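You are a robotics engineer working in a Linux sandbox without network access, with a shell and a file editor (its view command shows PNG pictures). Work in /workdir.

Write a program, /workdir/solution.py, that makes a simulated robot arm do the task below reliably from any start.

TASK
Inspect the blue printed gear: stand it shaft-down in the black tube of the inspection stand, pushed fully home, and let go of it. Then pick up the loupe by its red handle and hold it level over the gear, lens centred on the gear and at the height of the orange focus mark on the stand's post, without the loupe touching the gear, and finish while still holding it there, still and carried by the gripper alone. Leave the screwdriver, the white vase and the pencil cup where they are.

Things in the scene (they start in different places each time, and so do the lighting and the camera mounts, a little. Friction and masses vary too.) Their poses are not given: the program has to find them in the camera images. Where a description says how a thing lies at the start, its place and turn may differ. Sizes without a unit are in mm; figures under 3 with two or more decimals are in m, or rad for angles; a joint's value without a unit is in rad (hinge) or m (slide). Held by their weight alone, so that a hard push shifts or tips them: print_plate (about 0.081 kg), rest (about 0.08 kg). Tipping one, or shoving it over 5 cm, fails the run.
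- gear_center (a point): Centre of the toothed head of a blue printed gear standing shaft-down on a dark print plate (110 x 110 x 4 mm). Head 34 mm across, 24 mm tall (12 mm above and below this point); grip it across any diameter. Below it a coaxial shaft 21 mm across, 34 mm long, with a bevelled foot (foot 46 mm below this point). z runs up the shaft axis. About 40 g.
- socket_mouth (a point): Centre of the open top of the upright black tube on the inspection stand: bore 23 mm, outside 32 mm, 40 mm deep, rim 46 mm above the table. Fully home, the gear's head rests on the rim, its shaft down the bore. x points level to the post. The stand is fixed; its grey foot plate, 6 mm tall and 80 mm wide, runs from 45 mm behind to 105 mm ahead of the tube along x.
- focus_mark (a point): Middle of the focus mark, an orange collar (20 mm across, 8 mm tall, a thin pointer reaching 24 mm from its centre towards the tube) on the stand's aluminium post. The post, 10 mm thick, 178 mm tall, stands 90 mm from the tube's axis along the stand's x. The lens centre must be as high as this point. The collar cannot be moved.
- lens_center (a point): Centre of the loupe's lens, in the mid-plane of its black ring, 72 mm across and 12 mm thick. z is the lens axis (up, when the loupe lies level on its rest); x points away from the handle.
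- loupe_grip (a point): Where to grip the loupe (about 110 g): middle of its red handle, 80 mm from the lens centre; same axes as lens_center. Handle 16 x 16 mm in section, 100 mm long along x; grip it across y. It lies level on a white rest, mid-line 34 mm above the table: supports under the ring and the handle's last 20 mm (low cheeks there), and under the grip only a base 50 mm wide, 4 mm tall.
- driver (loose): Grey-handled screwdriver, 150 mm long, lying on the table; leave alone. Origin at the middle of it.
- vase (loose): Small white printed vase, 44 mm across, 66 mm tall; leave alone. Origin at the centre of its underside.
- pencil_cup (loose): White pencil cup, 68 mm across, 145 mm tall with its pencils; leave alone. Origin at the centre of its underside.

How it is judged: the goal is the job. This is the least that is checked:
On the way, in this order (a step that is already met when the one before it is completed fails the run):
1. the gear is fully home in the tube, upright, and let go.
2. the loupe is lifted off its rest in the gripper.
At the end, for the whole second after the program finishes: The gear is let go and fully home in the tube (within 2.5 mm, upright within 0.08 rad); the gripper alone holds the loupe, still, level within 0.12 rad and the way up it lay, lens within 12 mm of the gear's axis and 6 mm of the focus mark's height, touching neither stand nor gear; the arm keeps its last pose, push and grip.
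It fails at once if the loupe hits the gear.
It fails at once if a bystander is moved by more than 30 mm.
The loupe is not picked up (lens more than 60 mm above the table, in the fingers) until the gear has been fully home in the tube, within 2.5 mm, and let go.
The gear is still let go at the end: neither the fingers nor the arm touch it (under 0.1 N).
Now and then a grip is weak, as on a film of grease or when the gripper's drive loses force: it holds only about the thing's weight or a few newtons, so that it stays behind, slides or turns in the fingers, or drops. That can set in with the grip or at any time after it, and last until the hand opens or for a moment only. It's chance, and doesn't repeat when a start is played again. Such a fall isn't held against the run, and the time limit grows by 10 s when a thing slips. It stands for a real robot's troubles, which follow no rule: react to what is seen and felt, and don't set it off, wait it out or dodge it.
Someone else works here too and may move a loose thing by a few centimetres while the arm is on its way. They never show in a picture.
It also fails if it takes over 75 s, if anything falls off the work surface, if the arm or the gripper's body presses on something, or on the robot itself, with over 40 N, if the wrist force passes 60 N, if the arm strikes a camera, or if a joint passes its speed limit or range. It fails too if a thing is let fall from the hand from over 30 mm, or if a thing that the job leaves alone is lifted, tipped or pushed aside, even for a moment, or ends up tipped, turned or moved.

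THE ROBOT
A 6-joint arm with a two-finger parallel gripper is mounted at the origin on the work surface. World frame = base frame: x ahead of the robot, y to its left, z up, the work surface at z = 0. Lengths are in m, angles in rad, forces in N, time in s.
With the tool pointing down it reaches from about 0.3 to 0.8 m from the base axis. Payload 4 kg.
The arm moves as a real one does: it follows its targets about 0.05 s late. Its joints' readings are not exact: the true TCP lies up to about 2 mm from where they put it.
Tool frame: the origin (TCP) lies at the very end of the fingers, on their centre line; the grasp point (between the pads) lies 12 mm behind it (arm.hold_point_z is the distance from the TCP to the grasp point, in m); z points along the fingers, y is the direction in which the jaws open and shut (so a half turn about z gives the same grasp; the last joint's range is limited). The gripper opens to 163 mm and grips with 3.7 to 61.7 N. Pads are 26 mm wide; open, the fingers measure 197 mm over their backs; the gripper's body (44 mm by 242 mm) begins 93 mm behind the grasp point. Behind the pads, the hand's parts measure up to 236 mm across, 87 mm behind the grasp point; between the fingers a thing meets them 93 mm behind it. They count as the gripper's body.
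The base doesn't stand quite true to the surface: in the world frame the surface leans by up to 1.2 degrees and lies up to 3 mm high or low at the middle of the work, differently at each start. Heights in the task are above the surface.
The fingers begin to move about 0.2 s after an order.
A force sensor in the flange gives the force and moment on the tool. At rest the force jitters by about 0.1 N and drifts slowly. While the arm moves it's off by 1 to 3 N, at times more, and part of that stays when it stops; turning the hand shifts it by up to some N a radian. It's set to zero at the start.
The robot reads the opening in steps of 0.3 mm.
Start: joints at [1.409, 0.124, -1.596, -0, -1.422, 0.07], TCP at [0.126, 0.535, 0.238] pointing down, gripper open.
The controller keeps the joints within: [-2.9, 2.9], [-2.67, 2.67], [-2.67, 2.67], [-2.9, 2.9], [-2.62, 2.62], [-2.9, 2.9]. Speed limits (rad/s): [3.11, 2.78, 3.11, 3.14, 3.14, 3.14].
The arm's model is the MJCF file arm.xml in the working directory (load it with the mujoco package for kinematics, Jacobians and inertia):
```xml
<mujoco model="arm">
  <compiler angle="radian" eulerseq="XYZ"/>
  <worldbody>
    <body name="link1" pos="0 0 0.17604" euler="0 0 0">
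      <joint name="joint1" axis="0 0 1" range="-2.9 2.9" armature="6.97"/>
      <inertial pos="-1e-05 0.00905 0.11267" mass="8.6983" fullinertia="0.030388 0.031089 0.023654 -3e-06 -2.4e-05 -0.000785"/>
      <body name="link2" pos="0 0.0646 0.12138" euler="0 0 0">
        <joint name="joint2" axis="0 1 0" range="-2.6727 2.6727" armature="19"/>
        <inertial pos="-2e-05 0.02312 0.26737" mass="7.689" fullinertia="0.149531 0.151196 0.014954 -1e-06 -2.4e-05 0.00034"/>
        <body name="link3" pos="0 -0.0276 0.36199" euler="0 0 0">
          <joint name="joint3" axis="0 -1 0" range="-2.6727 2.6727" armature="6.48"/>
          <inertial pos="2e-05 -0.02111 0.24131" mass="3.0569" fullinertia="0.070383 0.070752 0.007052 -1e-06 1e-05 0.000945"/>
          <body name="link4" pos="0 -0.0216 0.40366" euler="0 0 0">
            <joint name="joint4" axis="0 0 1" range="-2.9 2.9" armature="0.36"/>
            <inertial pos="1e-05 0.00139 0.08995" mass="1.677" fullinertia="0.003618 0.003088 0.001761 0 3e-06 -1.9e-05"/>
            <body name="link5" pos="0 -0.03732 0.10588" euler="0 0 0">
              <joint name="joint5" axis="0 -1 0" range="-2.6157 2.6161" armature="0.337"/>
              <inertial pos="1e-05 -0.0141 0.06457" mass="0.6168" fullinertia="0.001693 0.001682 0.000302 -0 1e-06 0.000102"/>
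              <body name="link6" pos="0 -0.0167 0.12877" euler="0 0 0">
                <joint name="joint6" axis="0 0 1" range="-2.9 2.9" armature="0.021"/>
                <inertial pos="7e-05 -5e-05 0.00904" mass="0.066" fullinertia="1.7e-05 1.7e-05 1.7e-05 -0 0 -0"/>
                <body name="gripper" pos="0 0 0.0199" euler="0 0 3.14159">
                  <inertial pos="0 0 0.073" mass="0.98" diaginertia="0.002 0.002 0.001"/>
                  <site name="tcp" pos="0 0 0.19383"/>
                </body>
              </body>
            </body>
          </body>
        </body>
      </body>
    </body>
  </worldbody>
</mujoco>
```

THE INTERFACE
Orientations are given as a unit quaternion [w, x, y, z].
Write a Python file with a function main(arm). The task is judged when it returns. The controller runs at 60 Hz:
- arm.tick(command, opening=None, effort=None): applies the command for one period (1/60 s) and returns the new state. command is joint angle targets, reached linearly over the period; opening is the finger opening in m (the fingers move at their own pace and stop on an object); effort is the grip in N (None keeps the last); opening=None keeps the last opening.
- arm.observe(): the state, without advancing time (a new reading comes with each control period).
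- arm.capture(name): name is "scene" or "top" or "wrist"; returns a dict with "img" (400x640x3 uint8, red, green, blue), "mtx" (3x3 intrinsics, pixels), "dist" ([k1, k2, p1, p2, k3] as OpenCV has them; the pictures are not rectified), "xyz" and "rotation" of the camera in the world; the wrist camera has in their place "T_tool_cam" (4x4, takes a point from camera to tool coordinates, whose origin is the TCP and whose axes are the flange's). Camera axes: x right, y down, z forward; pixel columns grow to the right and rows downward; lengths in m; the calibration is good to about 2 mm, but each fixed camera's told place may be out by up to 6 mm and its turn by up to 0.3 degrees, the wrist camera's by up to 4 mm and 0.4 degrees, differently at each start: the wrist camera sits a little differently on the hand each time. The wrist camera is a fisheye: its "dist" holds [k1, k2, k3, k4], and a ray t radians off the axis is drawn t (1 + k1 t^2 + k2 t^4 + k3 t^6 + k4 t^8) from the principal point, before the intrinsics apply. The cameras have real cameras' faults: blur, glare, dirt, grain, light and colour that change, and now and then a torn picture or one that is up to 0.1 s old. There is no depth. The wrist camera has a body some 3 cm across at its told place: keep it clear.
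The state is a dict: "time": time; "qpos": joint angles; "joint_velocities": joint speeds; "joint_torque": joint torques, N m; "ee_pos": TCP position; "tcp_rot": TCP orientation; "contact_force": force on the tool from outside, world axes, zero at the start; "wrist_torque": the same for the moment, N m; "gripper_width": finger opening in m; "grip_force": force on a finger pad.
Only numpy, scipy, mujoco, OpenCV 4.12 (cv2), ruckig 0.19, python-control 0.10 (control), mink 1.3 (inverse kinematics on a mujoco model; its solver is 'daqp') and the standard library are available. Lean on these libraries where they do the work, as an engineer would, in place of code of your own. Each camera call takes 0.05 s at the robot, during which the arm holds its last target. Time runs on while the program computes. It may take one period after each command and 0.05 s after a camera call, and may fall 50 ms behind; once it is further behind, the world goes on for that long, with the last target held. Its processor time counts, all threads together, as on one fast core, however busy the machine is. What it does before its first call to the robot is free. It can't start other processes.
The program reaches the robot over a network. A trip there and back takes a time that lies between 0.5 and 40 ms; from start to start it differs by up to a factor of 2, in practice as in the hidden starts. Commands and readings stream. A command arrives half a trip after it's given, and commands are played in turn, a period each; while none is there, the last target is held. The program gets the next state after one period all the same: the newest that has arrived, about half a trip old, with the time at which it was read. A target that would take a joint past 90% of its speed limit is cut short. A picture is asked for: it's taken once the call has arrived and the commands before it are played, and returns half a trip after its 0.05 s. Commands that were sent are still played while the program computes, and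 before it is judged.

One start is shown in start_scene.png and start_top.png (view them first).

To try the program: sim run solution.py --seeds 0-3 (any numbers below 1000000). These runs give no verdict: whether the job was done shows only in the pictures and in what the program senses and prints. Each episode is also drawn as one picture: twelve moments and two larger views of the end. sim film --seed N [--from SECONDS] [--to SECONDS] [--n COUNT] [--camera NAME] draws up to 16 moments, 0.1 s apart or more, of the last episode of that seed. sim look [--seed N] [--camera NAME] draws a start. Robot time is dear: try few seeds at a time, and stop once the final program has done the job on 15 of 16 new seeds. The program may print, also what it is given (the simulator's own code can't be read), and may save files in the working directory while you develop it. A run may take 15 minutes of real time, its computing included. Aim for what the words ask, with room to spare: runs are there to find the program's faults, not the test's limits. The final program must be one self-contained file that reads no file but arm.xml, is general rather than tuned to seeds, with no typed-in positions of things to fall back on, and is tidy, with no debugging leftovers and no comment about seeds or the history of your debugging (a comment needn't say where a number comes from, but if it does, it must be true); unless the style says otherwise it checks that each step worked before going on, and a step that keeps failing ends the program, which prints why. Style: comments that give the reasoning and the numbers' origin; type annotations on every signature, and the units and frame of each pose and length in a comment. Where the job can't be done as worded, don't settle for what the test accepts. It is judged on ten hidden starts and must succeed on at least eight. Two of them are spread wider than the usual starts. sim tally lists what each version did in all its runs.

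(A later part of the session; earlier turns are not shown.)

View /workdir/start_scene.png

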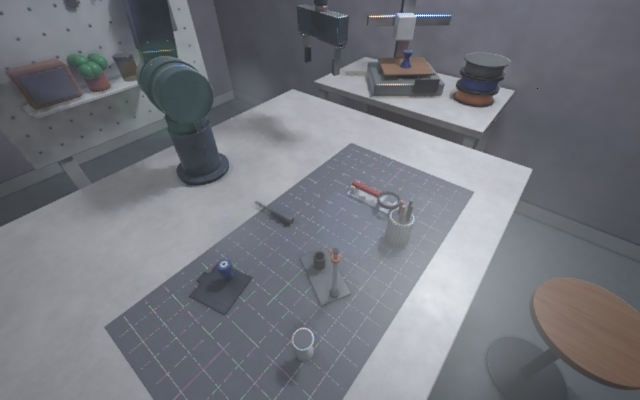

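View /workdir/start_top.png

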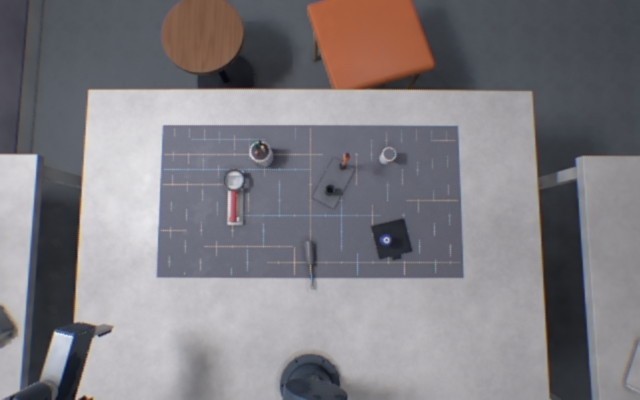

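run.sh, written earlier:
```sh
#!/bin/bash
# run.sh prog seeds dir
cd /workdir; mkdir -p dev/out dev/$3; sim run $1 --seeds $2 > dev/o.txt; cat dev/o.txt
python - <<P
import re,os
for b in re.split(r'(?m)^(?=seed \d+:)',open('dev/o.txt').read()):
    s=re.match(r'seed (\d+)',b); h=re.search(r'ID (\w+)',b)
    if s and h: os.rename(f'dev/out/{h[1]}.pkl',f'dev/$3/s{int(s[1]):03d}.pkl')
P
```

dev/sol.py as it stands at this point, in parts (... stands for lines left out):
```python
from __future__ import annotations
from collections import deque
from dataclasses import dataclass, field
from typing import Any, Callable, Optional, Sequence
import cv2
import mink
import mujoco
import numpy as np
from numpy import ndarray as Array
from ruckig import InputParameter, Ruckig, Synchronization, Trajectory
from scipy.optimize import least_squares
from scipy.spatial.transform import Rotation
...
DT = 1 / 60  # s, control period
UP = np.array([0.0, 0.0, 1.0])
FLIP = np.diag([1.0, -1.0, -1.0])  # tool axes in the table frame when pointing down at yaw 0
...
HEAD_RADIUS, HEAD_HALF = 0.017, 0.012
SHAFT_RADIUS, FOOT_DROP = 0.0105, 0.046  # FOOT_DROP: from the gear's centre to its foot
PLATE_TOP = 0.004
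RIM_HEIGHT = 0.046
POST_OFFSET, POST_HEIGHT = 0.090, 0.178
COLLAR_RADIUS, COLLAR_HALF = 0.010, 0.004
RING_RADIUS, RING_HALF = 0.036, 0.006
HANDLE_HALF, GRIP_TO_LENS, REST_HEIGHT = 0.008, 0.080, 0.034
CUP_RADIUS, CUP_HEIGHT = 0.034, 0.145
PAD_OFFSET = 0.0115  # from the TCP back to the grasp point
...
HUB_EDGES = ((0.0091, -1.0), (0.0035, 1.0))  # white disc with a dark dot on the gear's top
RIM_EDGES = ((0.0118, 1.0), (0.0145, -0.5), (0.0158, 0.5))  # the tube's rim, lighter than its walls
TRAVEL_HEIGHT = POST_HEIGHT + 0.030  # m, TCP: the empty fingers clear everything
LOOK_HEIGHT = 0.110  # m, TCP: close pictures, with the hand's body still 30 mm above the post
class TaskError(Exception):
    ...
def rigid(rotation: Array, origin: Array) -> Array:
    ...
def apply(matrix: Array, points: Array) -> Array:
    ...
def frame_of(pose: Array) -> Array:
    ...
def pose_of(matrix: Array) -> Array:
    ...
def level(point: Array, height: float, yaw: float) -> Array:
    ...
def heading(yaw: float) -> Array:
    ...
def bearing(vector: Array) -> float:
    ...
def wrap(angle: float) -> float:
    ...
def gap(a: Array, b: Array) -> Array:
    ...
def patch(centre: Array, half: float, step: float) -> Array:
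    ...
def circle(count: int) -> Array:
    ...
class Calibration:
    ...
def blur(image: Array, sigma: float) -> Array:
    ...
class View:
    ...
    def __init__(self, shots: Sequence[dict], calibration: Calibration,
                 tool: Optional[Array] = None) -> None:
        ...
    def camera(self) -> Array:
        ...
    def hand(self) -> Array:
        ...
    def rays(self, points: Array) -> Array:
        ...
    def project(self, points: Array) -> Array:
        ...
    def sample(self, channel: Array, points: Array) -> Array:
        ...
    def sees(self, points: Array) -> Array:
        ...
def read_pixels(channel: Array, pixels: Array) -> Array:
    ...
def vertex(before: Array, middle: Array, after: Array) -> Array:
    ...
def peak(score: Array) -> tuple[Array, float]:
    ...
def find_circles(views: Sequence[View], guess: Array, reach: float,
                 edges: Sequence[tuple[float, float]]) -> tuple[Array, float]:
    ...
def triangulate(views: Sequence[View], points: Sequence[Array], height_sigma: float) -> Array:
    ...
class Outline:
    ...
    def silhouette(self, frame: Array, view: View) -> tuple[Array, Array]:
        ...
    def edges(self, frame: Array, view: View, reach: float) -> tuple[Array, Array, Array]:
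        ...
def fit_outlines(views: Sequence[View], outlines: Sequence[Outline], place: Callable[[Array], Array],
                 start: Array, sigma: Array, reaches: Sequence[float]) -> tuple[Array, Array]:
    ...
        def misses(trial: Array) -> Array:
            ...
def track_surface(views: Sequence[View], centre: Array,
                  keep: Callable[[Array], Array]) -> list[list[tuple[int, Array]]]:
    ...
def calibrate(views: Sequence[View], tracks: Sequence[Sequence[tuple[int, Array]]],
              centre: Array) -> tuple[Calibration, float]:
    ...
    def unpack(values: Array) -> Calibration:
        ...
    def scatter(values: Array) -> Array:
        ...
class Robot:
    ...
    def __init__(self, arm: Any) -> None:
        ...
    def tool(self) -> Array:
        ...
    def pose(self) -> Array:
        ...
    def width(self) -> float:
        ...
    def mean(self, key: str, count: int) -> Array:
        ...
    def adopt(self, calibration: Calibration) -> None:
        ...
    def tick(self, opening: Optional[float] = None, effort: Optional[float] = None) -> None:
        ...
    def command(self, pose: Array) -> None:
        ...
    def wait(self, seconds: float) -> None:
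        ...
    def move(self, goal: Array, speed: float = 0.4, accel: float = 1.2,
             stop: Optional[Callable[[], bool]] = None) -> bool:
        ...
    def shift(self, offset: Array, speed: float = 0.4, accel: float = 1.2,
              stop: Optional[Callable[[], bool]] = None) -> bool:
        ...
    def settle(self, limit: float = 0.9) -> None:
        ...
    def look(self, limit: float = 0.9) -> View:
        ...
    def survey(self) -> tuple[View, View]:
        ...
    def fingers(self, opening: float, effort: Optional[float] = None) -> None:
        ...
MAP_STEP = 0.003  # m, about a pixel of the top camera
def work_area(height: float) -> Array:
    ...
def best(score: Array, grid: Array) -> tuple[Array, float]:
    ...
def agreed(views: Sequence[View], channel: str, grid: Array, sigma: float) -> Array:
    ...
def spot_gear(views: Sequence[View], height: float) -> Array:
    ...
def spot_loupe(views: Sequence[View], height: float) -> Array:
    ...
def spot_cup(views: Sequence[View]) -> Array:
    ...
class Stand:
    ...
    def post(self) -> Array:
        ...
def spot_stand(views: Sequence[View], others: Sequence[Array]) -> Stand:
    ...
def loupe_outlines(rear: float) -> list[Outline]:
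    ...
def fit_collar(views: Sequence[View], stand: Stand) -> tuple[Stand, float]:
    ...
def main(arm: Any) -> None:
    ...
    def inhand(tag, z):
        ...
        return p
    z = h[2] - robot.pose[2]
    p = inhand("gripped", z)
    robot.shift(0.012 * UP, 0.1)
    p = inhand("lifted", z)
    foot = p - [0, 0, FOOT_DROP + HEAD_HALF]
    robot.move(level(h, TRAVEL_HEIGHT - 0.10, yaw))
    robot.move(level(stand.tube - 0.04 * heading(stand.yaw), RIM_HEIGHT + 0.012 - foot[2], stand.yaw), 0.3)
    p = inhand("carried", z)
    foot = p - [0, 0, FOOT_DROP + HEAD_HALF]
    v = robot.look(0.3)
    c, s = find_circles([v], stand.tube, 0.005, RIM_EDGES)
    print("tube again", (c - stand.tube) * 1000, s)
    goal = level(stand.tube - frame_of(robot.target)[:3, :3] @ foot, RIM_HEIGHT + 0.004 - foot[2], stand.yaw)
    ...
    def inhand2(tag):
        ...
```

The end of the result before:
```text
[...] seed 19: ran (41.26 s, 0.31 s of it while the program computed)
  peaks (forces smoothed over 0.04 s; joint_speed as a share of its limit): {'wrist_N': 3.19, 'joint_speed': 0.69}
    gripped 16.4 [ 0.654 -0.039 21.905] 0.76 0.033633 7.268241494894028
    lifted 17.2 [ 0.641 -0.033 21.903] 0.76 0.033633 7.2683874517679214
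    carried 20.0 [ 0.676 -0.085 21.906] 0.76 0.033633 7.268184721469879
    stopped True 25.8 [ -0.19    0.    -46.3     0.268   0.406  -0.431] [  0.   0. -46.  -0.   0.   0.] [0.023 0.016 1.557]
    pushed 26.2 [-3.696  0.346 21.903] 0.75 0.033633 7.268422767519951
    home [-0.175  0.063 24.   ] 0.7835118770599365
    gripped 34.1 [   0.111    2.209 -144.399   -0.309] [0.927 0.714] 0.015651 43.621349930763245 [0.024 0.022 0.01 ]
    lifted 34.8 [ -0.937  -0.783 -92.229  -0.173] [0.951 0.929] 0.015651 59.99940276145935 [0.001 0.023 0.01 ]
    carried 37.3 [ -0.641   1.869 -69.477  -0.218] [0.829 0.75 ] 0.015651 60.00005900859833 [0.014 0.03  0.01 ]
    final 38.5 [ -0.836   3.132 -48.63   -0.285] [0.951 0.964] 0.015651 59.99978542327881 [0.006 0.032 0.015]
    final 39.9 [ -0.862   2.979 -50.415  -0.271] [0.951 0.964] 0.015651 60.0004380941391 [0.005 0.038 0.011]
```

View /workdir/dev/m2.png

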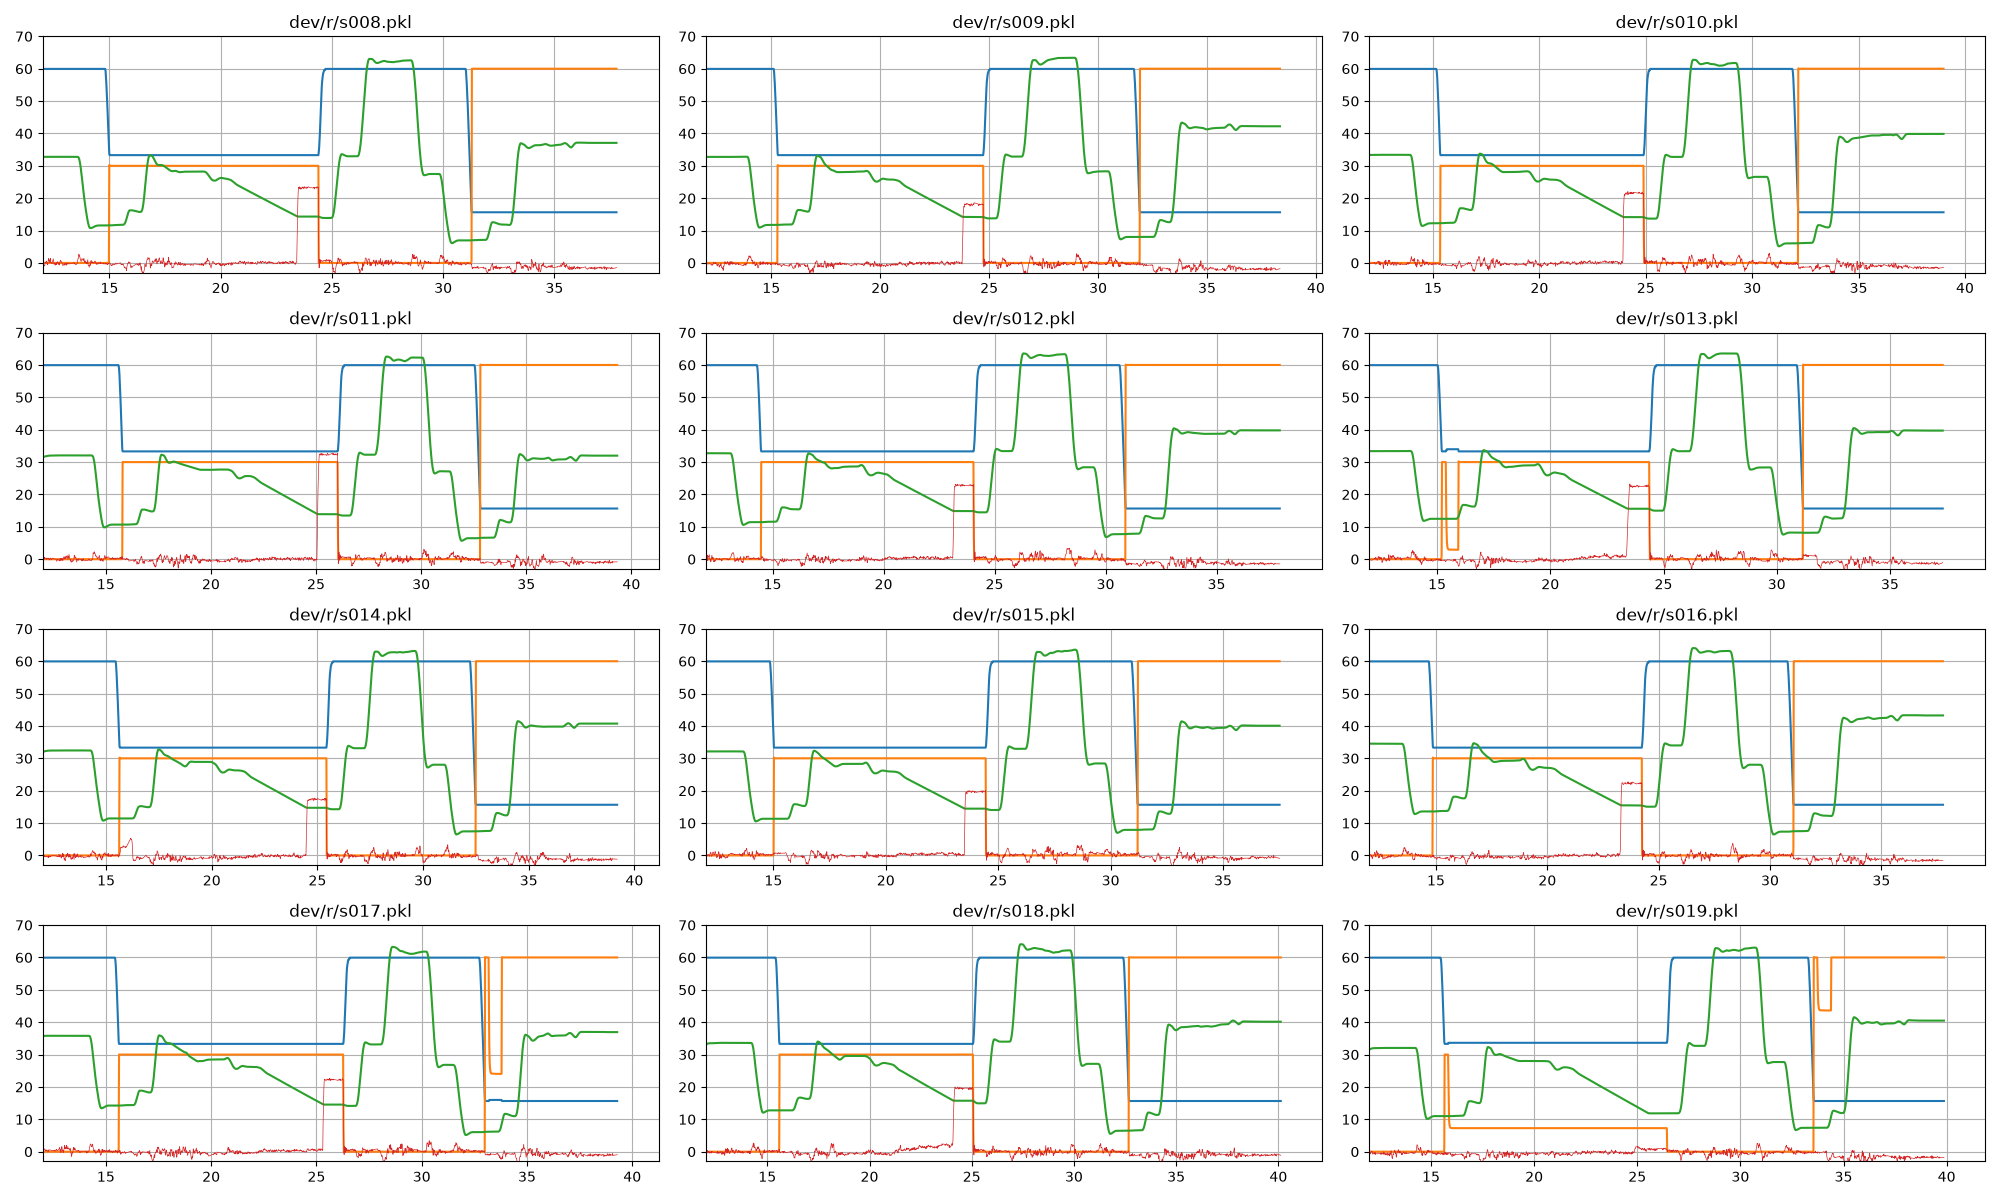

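```bash
cd /workdir/dev; cat > replay.py <<'E'
from sol import *
import pickle,glob,time
np.set_printoptions(precision=2,suppress=True,linewidth=220)
def load(f):
    d=pickle.load(open(f,'rb')); cal=Calibration(); S=d['shots']; vs=[]
    for i in range(0,len(S)-1,2):
        st=d['log'][min(S[i]['n'],len(d['log'])-1)][3]; T=rigid(Rotation.from_quat(st['tcp_rot'],scalar_first=True).as_matrix(),(st['ee_pos']+S[i]['st']['ee_pos'])/2)
        vs.append(View(S[i:i+2],cal,T))
    fixed=[View(d['fixed'][k:k+3],cal) for k in (0,3)]
    return d,cal,vs,fixed
def setup(f):
    d,cal,vs,fixed=load(f)
    gear,loupe,cup=spot_gear(fixed,.05),spot_loupe(fixed,.04),spot_cup(fixed); stand=spot_stand(fixed,[gear,loupe,cup])
    keep = lambda p: (gap(p, stand.tube + 0.03 * heading(stand.yaw)) > 0.10) & (gap(p, gear) > 0.09) & (gap(p, loupe) > 0.07)
    c,_=calibrate(vs[:4],track_surface(vs[:4], stand.tube + 0.05 * heading(stand.yaw), keep),stand.tube); cal.table,cal.mount=c.table,c.mount
    return d,vs,fixed,gear,loupe,stand
E
cat > t3.py <<'E'
from replay import *
tiles=[]
for f in sorted(glob.glob('r/*.pkl')):
    d,vs,fixed,gear,loupe,stand=setup(f)
    c,s=find_circles(vs[1:4],stand.tube-.0015*UP,.025,RIM_EDGES); stand.tube=np.r_[c[:2],.046]
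    home=find_circles([vs[12]],stand.tube+.024*UP,.01,HUB_EDGES)[0]
    r=[fit_collar(v,stand) for v in ([vs[1],vs[3]],[vs[1]],[vs[3]])]; st=r[0][0]
    print(f,'collar',[(round(a.focus*1000,1),round(a.yaw,3),round(b,2)) for a,b in r],'tube',round(s,2),(home-c)[:2]*1000)
    for v in (vs[1],vs[3]):
        uv=v.project(st.post); x,y=np.round(uv).astype(int); im=cv2.resize(cv2.getRectSubPix(v.shot['img'][...,::-1].copy(),(80,80),(float(x),float(y))),None,fx=3,fy=3,interpolation=cv2.INTER_CUBIC)
        P=np.r_[Outline(.01*circle(16),circle(16),.004,'',1).silhouette(frame_of(level(st.post,st.focus,st.yaw)),v)[0],v.project(st.post*[1,1,0]+.178*UP)[None]]
        for p in P: cv2.circle(im,tuple(np.round((p-[x,y]+40)*3-.5).astype(int)),1,(0,255,0),-1)
        tiles.append(im)
    # loupe sizes at known pose
    out=[]
    for k in (14,15,17,18):
        v=vs[k]; F=vs[15].hand.copy(); hz=F[2,3]
        F=frame_of(level(F[:3,3],.034,pose_of(F)[3]))
        if k>15: F=v.hand@np.linalg.inv(vs[15].hand)@F
        a=circle(48);a=a[a[:,0]>-.9]; res=[]
        for R,sg in ((.036,1),(.029,-1)):
            o=Outline(R*a+[.08,0,0],a,0,'light',sg); px,n,s=o.edges(F,v,3); p0,_=o.silhouette(F,v); p1,_=Outline((R+.001)*a+[.08,0,0],a,0,'light',sg).silhouette(F,v)
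            e=np.sum((px-p0)*n,1)/np.sum((p1-p0)*n,1); A=np.c_[a[:,:2],np.ones(len(a))]; x=least_squares(lambda x:A@x-e,np.zeros(3),loss='cauchy',f_scale=.3).x; res.append(x[2]+R*1000); cx=x[0]
        al=np.arange(-.04,.04,.004); sd=np.repeat([[0,1.,0],[0,-1,0]],len(al),0); P=np.outer(np.tile(al,2),[1,0,0])
        for PP,N in ((P+.008*sd,sd),(np.array([[-.05,y,0] for y in(-.003,0,.003)]),np.array([[-1.,0,0]]*3))):
            o=Outline(PP,N,.007,'red',-1);px,n,s=o.edges(F,v,4);p0,_=o.silhouette(F,v);p1,_=Outline(PP+.001*N,N,.007,'red',-1).silhouette(F,v); e=np.sum((px-p0)*n,1)/np.sum((p1-p0)*n,1)
            res.append(np.mean(e) if len(e)>3 else np.median(e)+cx)
        out.append(np.array(res))
    print('    ',*out)
cv2.imwrite('m.png',np.vstack([np.hstack(tiles[i:i+8]) for i in range(0,32,8)]))
E
python t3.py | sed 's/np.float64//g'
```

View /workdir/dev/m.png

```text
r/s000.pkl collar [((138.5), (-0.486), 0.76), ((139.6), (-0.483), 0.67), ((138.6), (-0.488), 0.81)] tube 0.43 [-0.53  0.41]
     [36.24 29.47 -0.81  1.64] [36.43 29.64 -0.58  1.14] [35.66 28.83 -0.6   1.29] [35.67 28.82 -0.61  1.53]
r/s002.pkl collar [((121.8), (-0.418), 0.83), ((121.9), (-0.418), 0.81), ((121.9), (-0.419), 0.85)] tube 0.32 [-0.27  0.68]
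     [35.95 29.11 -0.59  1.05] [36.09 29.16 -0.4   0.53] [36.13 28.96 -0.43  0.82] [36.16 28.91 -0.43  0.76]
r/s004.pkl collar [((146.2), (-0.42), 0.78), ((146.4), (-0.42), 0.78), ((145.9), (-0.418), 0.85)] tube 0.4 [0.23 0.18]
     [36.1  29.6  -0.53  3.03] [36.3  29.77 -0.26  1.99] [36.37 29.44 -0.2   1.54] [36.39 29.39 -0.21  1.63]
r/s006.pkl collar [((142.4), (-0.132), 0.63), ((142.9), (-0.124), 0.7), ((142.9), (-0.138), 0.81)] tube 0.22 [0.2  0.27]
     [36.29 29.52 -0.26  2.09] [36.57 29.84 -0.21  2.31] [35.23 28.37 -0.55  4.66] [35.23 28.4  -0.42  4.57]
r/s008.pkl collar [((132.0), (0.279), 0.67), ((132.2), (0.281), 0.81), ((132.8), (0.273), 0.59)] tube 0.37 [-0.03  0.09]
     [36.16 29.61 -0.39  2.65] [36.51 30.01 -0.23  2.2 ] [36.67 29.67 -0.27  2.42] [36.66 29.57 -0.22  2.39]
r/s009.pkl collar [((149.1), (0.272), 0.74), ((148.8), (0.271), 0.85), ((150.3), (0.264), 0.85)] tube 0.34 [0.02 0.18]
     [36.35 29.61 -0.56  2.52] [36.64 29.71 -0.38  2.02] [36.78 29.4  -0.26  2.6 ] [36.74 29.42 -0.28  2.64]
r/s010.pkl collar [((141.4), (-0.355), 0.76), ((141.7), (-0.352), 0.67), ((141.5), (-0.356), 0.81)] tube 0.41 [-0.1  -0.01]
     [36.08 29.49 -0.62  1.76] [36.42 29.77 -0.27  1.45] [36.51 29.5   0.08  1.66] [36.52 29.53  0.18  1.71]
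r/s011.pkl collar [((117.7), (-0.476), 0.85), ((117.8), (-0.474), 0.85), ((118.5), (-0.479), 0.85)] tube 0.38 [-0.03 -0.02]
     [36.13 29.71 -0.31  2.41] [36.54 29.87 -0.21  1.99] [36.63 29.48 -0.38  2.35] [36.66 29.6  -0.41  2.12]
r/s012.pkl collar [((141.1), (-0.329), 0.81), ((141.0), (-0.33), 0.81), ((141.2), (-0.33), 0.81)] tube 0.4 [0.04 0.19]
     [36.25 29.62 -0.44  2.17] [36.74 29.81 -0.23  1.95] [36.92 29.45 -0.56  2.35] [36.82 29.49 -0.51  2.15]
r/s013.pkl collar [((139.2), (-0.248), 0.81), ((139.0), (-0.247), 0.81), ((139.5), (-0.25), 0.81)] tube 0.39 [-0.18  0.31]
     [36.25 29.3  -0.36  2.36] [36.49 29.53 -0.24  1.47] [36.53 29.25 -0.28  1.39] [36.55 29.22 -0.29  1.27]
r/s014.pkl collar [((144.7), (0.356), 0.7), ((143.6), (0.348), 0.7), ((144.6), (0.359), 0.81)] tube 0.4 [ 0.01 -0.01]
     [36.21 29.35 -0.5   2.19] [36.52 29.55 -0.5   1.2 ] [36.68 29.21 -0.33  0.5 ] [36.65 29.19 -0.34  0.72]
r/s015.pkl collar [((142.9), (-0.466), 0.65), ((142.2), (-0.475), 0.7), ((141.7), (-0.456), 0.81)] tube 0.42 [-0.11 -0.04]
     [36.06 29.17 -0.61  1.8 ] [36.35 29.35 -0.33  0.78] [36.47 29.03 -0.47  1.15] [36.48 29.08 -0.52  0.93]
r/s016.pkl collar [((149.5), (-0.156), 0.83), ((149.6), (-0.155), 0.85), ((149.7), (-0.157), 0.81)] tube 0.4 [0.   0.29]
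     [36.08 29.68 -0.47  2.26] [36.39 29.84 -0.29  1.81] [36.56 29.28 -0.05  2.01] [36.62 29.3   0.03  1.96]
r/s017.pkl collar [((131.6), (-0.143), 0.83), ((131.4), (-0.143), 0.85), ((131.8), (-0.144), 0.85)] tube 0.42 [-0.06  0.2 ]
     [36.24 29.42 -0.5   2.32] [36.48 29.56 -0.37  1.73] [35.14 28.3  -0.58  3.28] [35.12 28.29 -0.52  3.39]
r/s018.pkl collar [((140.6), (-0.426), 0.76), ((141.3), (-0.418), 0.78), ((141.2), (-0.433), 0.81)] tube 0.23 [0.17 0.31]
     [36.15 29.42 -0.46  2.93] [36.46 29.78 -0.37  2.32] [36.62 29.52 -0.55  1.38] [36.69 29.5  -0.58  1.99]
r/s019.pkl collar [((145.3), (-0.452), 0.81), ((144.9), (-0.458), 0.85), ((144.9), (-0.447), 0.85)] tube 0.38 [-0.28  0.04]
     [36.12 29.35 -0.64  1.38] [36.4  29.42 -0.49  1.08] [35.08 27.92 -0.48  1.92] [35.06 27.94 -0.37  1.85]
```

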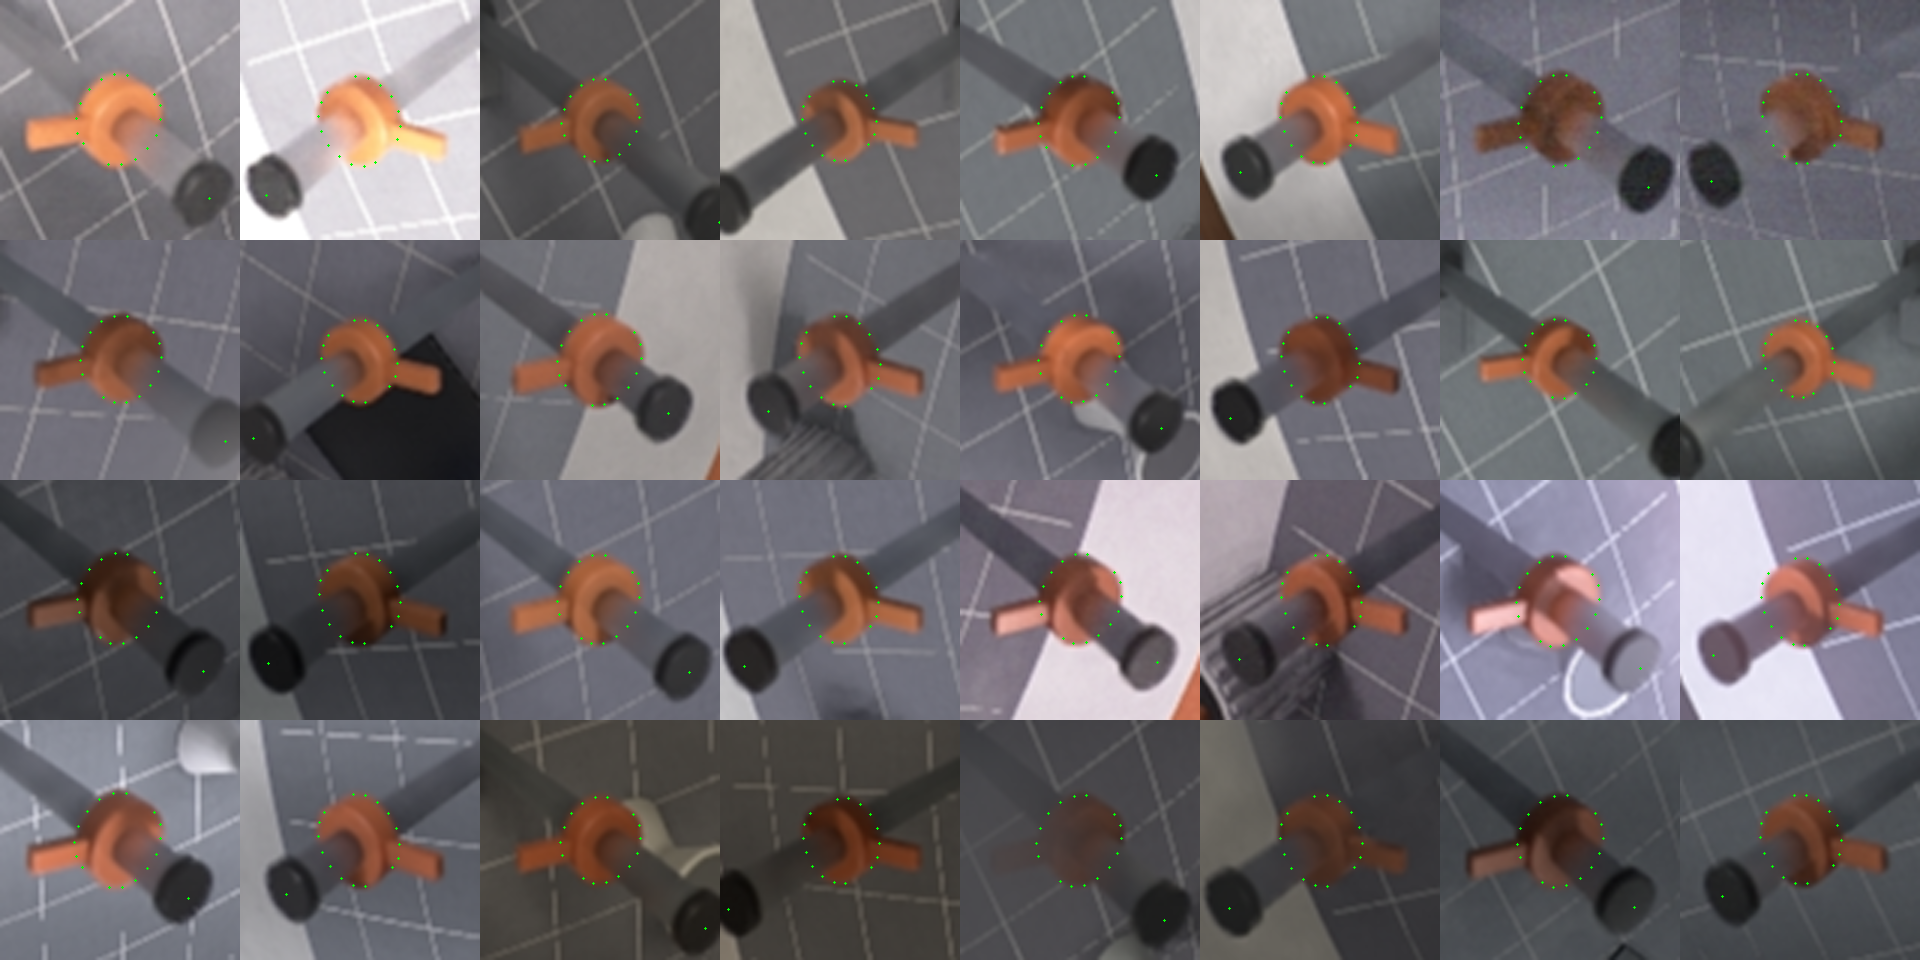

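```bash
cd /workdir; cat > dev/part2b.py <<'E'
import cv2
E
python - <<'E'
s=open('dev/sol.py').read()
a=s.index('    robot.move(level(stand.tube - 0.04 * heading')
s=s[:a]+'''    t0=robot.state["time"]; done=[]
    def drop():
        if robot.state["time"]>t0+0.3+ (hash(round(gear[0],3))%5)*0.12 and not done: robot.tick(0.042); done.append(1)
        return False
    robot.move(level(stand.tube - 0.04 * heading(stand.yaw), 0.115, stand.yaw), 0.25,stop=drop)
    robot.move(level(stand.tube - 0.04 * heading(stand.yaw), 0.21, stand.yaw))
    robot.move(level(np.array([.126,.535]), 0.23, 1.3))
    for k in range(2):
        f=robot.survey()
        try: g=spot_gear(f,0.02); print("fallen",robot.state["time"],g)
        except TaskError as e: print(e); return
    robot.move(level(g-0.08*heading(bearing(g)), 0.21, bearing(g))); robot.look()
    robot.move(level(g-0.06*heading(bearing(g)), 0.19, bearing(g)+1)); robot.look()
'''
open('dev/p3.py','w').write(s+open('dev/rec.py').read())
E
dev/run.sh dev/p3.py 2,3,5,7,10,12 drop | grep -E "^seed.*ran|fallen|peaks|rror|fixed|fail"; cd dev; python - <<'E'
import pickle,cv2,numpy as np,glob
r=[pickle.load(open(f,'rb'))['shots'][-3]['img'][30:250,200:420,::-1] for f in sorted(glob.glob('drop/*.pkl'))]
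r=[cv2.resize(i,None,fx=2.8,fy=2.8,interpolation=cv2.INTER_CUBIC) for i in r]
cv2.imwrite('m.png',np.vstack([np.hstack(r[:3]),np.hstack(r[3:])]))
d=pickle.load(open('fix/s021.pkl','rb'))
cv2.imwrite('m2.png',cv2.resize(np.hstack([d['top'][0]['img'][100:350,140:480,::-1],d['scene'][0]['img'][130:380,140:480,::-1]]),None,fx=2.6,fy=2.6))
E
```

View /workdir/dev/m.png

View /workdir/dev/m2.png

```text
seed 2: ran (28.39 s, 0.28 s of it while the program computed)
  peaks (forces smoothed over 0.04 s; joint_speed as a share of its limit): {'wrist_N': 2.22, 'joint_speed': 0.69}
    fallen 21.9333 [0.551 0.035 0.02 ]
    fallen 21.9333 [0.551 0.035 0.02 ]
seed 3: ran (28.46 s, 0.2 s of it while the program computed)
  peaks (forces smoothed over 0.04 s; joint_speed as a share of its limit): {'wrist_N': 2.2, 'joint_speed': 0.69}
    fallen 21.8833 [0.533 0.173 0.02 ]
    fallen 21.8833 [0.533 0.173 0.02 ]
seed 5: ran (29.31 s, 0.23 s of it while the program computed)
  peaks (forces smoothed over 0.04 s; joint_speed as a share of its limit): {'wrist_N': 2.38, 'joint_speed': 0.69}
    fallen 21.7 [ 0.491 -0.154  0.02 ]
    fallen 21.7 [ 0.488 -0.151  0.02 ]
seed 7: ran (27.37 s, 0.25 s of it while the program computed)
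  peaks (forces smoothed over 0.04 s; joint_speed as a share of its limit): {'wrist_N': 2.14, 'joint_speed': 0.69}
    fallen 21.275 [0.512 0.071 0.02 ]
    fallen 21.275 [0.512 0.071 0.02 ]
seed 10: ran (27.48 s, 0.27 s of it while the program computed)
  peaks (forces smoothed over 0.04 s; joint_speed as a share of its limit): {'wrist_N': 2.12, 'joint_speed': 0.69}
    fallen 21.2167 [0.548 0.107 0.02 ]
    fallen 21.2167 [0.548 0.107 0.02 ]
seed 12: ran (26.94 s, 0.25 s of it while the program computed)
  peaks (forces smoothed over 0.04 s; joint_speed as a share of its limit): {'wrist_N': 1.91, 'joint_speed': 0.69}
    fallen 20.525 [0.443 0.08  0.02 ]
    fallen 20.525 [0.443 0.08  0.02 ]
```

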